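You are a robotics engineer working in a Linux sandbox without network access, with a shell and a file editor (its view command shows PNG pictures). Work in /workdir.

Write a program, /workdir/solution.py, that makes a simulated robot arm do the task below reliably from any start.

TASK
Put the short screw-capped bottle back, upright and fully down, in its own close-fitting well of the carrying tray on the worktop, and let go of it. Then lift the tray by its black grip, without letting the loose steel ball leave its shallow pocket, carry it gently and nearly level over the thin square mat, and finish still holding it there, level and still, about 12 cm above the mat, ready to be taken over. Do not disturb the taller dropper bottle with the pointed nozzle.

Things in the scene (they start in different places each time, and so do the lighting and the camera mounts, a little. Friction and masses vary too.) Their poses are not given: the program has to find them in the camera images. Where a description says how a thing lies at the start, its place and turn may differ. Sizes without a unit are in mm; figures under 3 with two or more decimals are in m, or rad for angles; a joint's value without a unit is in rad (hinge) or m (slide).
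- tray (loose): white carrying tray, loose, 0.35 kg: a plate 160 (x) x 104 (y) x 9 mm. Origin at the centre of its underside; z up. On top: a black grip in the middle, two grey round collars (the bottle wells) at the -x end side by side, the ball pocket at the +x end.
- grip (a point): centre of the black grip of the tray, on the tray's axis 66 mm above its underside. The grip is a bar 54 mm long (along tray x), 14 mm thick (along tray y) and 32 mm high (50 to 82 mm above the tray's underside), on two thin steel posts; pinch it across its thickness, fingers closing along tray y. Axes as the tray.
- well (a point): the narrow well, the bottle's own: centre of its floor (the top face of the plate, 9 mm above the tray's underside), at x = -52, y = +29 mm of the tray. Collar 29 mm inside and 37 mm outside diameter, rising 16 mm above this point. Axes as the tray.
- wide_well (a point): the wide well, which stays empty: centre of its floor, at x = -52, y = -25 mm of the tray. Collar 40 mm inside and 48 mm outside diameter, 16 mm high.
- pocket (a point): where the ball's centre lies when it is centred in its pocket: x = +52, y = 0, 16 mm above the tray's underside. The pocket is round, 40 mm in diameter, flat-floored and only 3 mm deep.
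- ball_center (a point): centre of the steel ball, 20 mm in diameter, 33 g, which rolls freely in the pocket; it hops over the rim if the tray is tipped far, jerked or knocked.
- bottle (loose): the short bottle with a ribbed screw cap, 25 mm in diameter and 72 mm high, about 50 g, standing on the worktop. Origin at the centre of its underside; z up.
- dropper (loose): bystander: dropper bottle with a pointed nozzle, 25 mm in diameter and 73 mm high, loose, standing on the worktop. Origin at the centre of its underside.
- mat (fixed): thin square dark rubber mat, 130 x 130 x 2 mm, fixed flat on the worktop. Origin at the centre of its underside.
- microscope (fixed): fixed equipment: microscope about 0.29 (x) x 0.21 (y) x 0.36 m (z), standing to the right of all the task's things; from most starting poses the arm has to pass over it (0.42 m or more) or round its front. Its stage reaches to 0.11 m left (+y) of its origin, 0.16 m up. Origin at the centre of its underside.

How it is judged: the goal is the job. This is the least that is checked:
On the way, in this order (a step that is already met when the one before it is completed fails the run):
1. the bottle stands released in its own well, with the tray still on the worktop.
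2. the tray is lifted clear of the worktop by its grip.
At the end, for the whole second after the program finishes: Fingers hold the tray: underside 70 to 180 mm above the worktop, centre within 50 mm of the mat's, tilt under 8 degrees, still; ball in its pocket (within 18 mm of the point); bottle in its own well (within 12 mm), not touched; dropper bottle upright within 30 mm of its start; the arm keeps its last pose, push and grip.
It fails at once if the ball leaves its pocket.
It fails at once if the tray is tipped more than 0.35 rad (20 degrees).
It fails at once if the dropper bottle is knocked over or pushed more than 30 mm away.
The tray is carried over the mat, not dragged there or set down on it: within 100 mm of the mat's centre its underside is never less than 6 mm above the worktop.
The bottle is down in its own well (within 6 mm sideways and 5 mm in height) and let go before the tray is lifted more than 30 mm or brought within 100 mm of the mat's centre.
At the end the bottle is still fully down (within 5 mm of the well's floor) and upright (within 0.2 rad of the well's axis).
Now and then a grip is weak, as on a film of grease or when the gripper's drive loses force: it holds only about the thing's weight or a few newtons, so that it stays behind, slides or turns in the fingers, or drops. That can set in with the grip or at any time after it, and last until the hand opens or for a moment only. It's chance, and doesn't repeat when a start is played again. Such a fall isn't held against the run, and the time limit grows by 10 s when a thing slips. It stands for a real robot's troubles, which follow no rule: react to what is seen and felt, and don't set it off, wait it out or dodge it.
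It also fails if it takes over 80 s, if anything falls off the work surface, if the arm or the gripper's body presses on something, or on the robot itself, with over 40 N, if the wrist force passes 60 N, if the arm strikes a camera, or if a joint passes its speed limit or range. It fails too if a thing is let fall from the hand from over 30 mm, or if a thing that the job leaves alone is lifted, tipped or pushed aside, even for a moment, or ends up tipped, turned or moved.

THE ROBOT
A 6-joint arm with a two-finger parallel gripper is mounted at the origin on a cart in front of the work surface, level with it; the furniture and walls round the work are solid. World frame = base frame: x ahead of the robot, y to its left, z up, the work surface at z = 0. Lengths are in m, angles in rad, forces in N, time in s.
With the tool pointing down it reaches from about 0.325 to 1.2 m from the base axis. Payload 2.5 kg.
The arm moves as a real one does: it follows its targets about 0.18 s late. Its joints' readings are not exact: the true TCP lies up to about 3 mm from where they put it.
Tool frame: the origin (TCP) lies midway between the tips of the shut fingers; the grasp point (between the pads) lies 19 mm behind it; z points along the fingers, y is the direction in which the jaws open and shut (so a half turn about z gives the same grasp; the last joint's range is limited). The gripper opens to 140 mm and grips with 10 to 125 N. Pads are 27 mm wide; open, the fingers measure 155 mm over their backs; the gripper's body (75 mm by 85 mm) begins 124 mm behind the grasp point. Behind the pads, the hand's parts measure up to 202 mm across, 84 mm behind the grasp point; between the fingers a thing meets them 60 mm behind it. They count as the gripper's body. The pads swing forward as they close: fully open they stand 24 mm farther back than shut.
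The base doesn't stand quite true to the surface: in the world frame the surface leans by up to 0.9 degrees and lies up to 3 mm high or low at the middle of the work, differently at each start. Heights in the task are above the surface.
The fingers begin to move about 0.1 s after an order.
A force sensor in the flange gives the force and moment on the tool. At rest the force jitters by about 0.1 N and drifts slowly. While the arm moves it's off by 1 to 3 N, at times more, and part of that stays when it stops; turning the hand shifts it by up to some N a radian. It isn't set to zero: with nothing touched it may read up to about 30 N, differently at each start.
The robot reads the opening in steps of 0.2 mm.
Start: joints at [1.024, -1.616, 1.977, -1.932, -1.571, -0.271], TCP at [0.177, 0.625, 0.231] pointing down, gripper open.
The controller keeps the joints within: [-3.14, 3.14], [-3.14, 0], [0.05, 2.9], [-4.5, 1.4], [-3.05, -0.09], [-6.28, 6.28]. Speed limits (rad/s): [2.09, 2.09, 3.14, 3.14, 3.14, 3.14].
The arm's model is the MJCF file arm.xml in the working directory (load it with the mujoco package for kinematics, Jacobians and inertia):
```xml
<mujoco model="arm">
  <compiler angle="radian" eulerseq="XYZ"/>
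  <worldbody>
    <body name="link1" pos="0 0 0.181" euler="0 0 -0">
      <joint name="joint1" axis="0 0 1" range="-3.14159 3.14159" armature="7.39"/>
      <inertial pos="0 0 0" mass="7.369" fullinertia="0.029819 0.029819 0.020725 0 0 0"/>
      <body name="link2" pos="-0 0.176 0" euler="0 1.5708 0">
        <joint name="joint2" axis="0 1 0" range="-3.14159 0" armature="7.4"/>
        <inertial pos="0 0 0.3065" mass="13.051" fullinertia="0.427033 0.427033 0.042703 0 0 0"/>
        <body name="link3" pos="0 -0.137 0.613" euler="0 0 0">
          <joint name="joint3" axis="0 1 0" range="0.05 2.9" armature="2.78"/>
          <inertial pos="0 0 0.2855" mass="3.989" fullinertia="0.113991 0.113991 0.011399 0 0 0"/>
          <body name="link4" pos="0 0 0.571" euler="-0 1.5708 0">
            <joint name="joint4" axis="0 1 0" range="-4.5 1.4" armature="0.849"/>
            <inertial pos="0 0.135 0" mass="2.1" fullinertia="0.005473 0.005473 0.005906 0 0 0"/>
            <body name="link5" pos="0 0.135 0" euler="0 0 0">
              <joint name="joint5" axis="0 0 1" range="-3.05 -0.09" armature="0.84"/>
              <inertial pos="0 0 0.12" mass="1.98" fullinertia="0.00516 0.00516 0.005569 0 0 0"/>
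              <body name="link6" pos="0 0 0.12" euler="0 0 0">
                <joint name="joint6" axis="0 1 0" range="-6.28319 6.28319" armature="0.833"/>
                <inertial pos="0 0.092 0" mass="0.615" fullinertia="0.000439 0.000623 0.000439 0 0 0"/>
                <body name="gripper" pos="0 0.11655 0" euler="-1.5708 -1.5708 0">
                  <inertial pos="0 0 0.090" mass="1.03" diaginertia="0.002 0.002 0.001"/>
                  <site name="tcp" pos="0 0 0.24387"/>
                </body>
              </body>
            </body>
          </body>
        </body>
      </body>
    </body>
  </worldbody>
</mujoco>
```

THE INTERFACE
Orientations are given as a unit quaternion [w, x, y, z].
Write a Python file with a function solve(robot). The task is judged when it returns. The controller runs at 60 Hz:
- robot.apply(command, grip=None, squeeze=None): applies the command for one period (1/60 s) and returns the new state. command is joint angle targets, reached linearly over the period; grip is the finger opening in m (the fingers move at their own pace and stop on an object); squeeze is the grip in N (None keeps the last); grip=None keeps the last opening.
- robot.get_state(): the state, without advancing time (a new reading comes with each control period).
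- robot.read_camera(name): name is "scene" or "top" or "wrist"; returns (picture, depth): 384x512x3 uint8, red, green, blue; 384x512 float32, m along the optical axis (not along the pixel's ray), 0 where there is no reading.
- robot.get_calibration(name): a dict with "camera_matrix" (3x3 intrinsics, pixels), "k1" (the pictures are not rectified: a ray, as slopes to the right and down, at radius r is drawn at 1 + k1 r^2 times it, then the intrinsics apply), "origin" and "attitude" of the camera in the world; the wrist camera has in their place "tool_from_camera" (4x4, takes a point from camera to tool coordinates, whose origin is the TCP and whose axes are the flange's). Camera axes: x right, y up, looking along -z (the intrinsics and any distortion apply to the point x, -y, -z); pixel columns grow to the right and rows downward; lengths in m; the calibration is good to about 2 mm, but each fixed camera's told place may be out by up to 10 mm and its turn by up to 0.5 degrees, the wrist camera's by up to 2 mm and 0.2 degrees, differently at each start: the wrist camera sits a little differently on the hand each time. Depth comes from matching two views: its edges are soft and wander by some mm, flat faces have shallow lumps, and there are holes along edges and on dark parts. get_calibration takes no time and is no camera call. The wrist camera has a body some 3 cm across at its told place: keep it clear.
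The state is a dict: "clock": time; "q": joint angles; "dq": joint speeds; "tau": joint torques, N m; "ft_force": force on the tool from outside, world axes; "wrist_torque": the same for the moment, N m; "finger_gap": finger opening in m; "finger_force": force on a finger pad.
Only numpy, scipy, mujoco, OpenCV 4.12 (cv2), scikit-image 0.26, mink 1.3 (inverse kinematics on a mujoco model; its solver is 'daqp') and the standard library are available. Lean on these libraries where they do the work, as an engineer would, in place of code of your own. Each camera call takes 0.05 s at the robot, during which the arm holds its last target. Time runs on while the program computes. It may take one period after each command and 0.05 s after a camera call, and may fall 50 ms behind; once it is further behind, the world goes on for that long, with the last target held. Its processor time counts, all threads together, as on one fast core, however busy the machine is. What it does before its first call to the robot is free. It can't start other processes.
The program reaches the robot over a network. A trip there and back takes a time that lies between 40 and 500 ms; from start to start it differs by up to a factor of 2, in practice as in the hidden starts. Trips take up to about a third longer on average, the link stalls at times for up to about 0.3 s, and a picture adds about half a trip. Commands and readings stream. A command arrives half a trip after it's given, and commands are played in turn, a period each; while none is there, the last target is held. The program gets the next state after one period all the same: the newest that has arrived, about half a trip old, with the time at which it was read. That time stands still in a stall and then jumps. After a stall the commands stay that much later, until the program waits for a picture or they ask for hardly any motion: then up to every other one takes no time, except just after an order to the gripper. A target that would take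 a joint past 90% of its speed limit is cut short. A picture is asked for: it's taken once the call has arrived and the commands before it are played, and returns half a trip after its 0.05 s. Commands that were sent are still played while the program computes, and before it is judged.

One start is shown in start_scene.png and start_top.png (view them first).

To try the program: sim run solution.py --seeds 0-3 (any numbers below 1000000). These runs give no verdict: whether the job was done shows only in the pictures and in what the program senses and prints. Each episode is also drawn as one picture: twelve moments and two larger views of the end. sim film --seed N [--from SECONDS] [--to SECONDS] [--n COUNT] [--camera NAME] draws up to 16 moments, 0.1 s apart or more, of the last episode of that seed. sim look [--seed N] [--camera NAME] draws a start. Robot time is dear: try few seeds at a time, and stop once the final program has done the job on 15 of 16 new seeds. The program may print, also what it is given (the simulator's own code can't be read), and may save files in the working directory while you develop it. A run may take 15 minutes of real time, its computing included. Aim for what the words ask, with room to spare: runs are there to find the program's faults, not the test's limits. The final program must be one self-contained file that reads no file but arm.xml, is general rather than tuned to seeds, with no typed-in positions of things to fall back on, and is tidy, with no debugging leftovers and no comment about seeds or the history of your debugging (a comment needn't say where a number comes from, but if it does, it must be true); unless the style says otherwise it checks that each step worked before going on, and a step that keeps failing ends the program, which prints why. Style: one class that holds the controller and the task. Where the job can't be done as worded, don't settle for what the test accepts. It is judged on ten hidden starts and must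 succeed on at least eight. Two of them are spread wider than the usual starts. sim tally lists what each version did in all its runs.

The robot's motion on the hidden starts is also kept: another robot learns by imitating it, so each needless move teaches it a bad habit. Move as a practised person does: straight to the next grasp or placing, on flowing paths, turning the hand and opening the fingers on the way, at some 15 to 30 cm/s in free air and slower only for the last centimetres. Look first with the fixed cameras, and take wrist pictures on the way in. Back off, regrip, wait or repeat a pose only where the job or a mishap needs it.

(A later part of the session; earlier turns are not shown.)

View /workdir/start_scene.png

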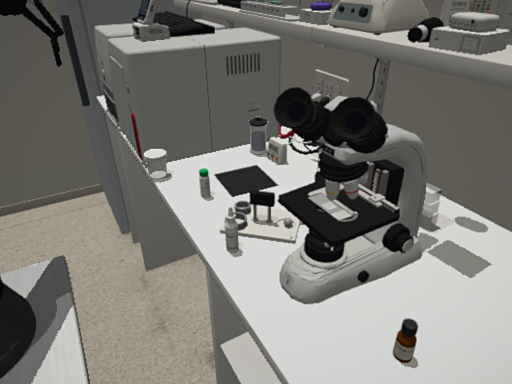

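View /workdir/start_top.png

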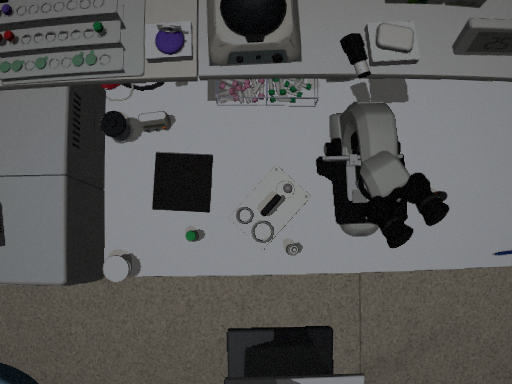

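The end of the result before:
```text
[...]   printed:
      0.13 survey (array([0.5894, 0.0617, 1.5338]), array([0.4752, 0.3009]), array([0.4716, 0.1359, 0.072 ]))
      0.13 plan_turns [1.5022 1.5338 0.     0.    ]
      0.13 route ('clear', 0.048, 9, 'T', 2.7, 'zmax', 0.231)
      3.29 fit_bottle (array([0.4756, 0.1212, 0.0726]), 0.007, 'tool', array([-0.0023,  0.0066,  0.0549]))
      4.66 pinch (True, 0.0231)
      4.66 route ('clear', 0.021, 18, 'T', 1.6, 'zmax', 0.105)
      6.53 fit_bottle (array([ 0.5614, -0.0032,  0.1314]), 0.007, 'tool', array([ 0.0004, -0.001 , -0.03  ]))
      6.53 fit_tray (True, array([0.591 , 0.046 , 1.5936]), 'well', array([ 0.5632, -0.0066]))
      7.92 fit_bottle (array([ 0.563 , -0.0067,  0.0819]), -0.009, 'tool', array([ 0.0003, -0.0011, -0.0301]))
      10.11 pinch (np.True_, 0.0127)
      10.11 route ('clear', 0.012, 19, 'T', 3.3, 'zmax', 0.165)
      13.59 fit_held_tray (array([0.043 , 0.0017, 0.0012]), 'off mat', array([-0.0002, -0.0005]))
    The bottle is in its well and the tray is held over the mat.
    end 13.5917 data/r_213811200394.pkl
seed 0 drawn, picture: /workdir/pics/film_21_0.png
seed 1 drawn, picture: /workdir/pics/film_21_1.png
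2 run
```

View /workdir/pics/film_21_0.png

View /workdir/pics/film_21_1.png

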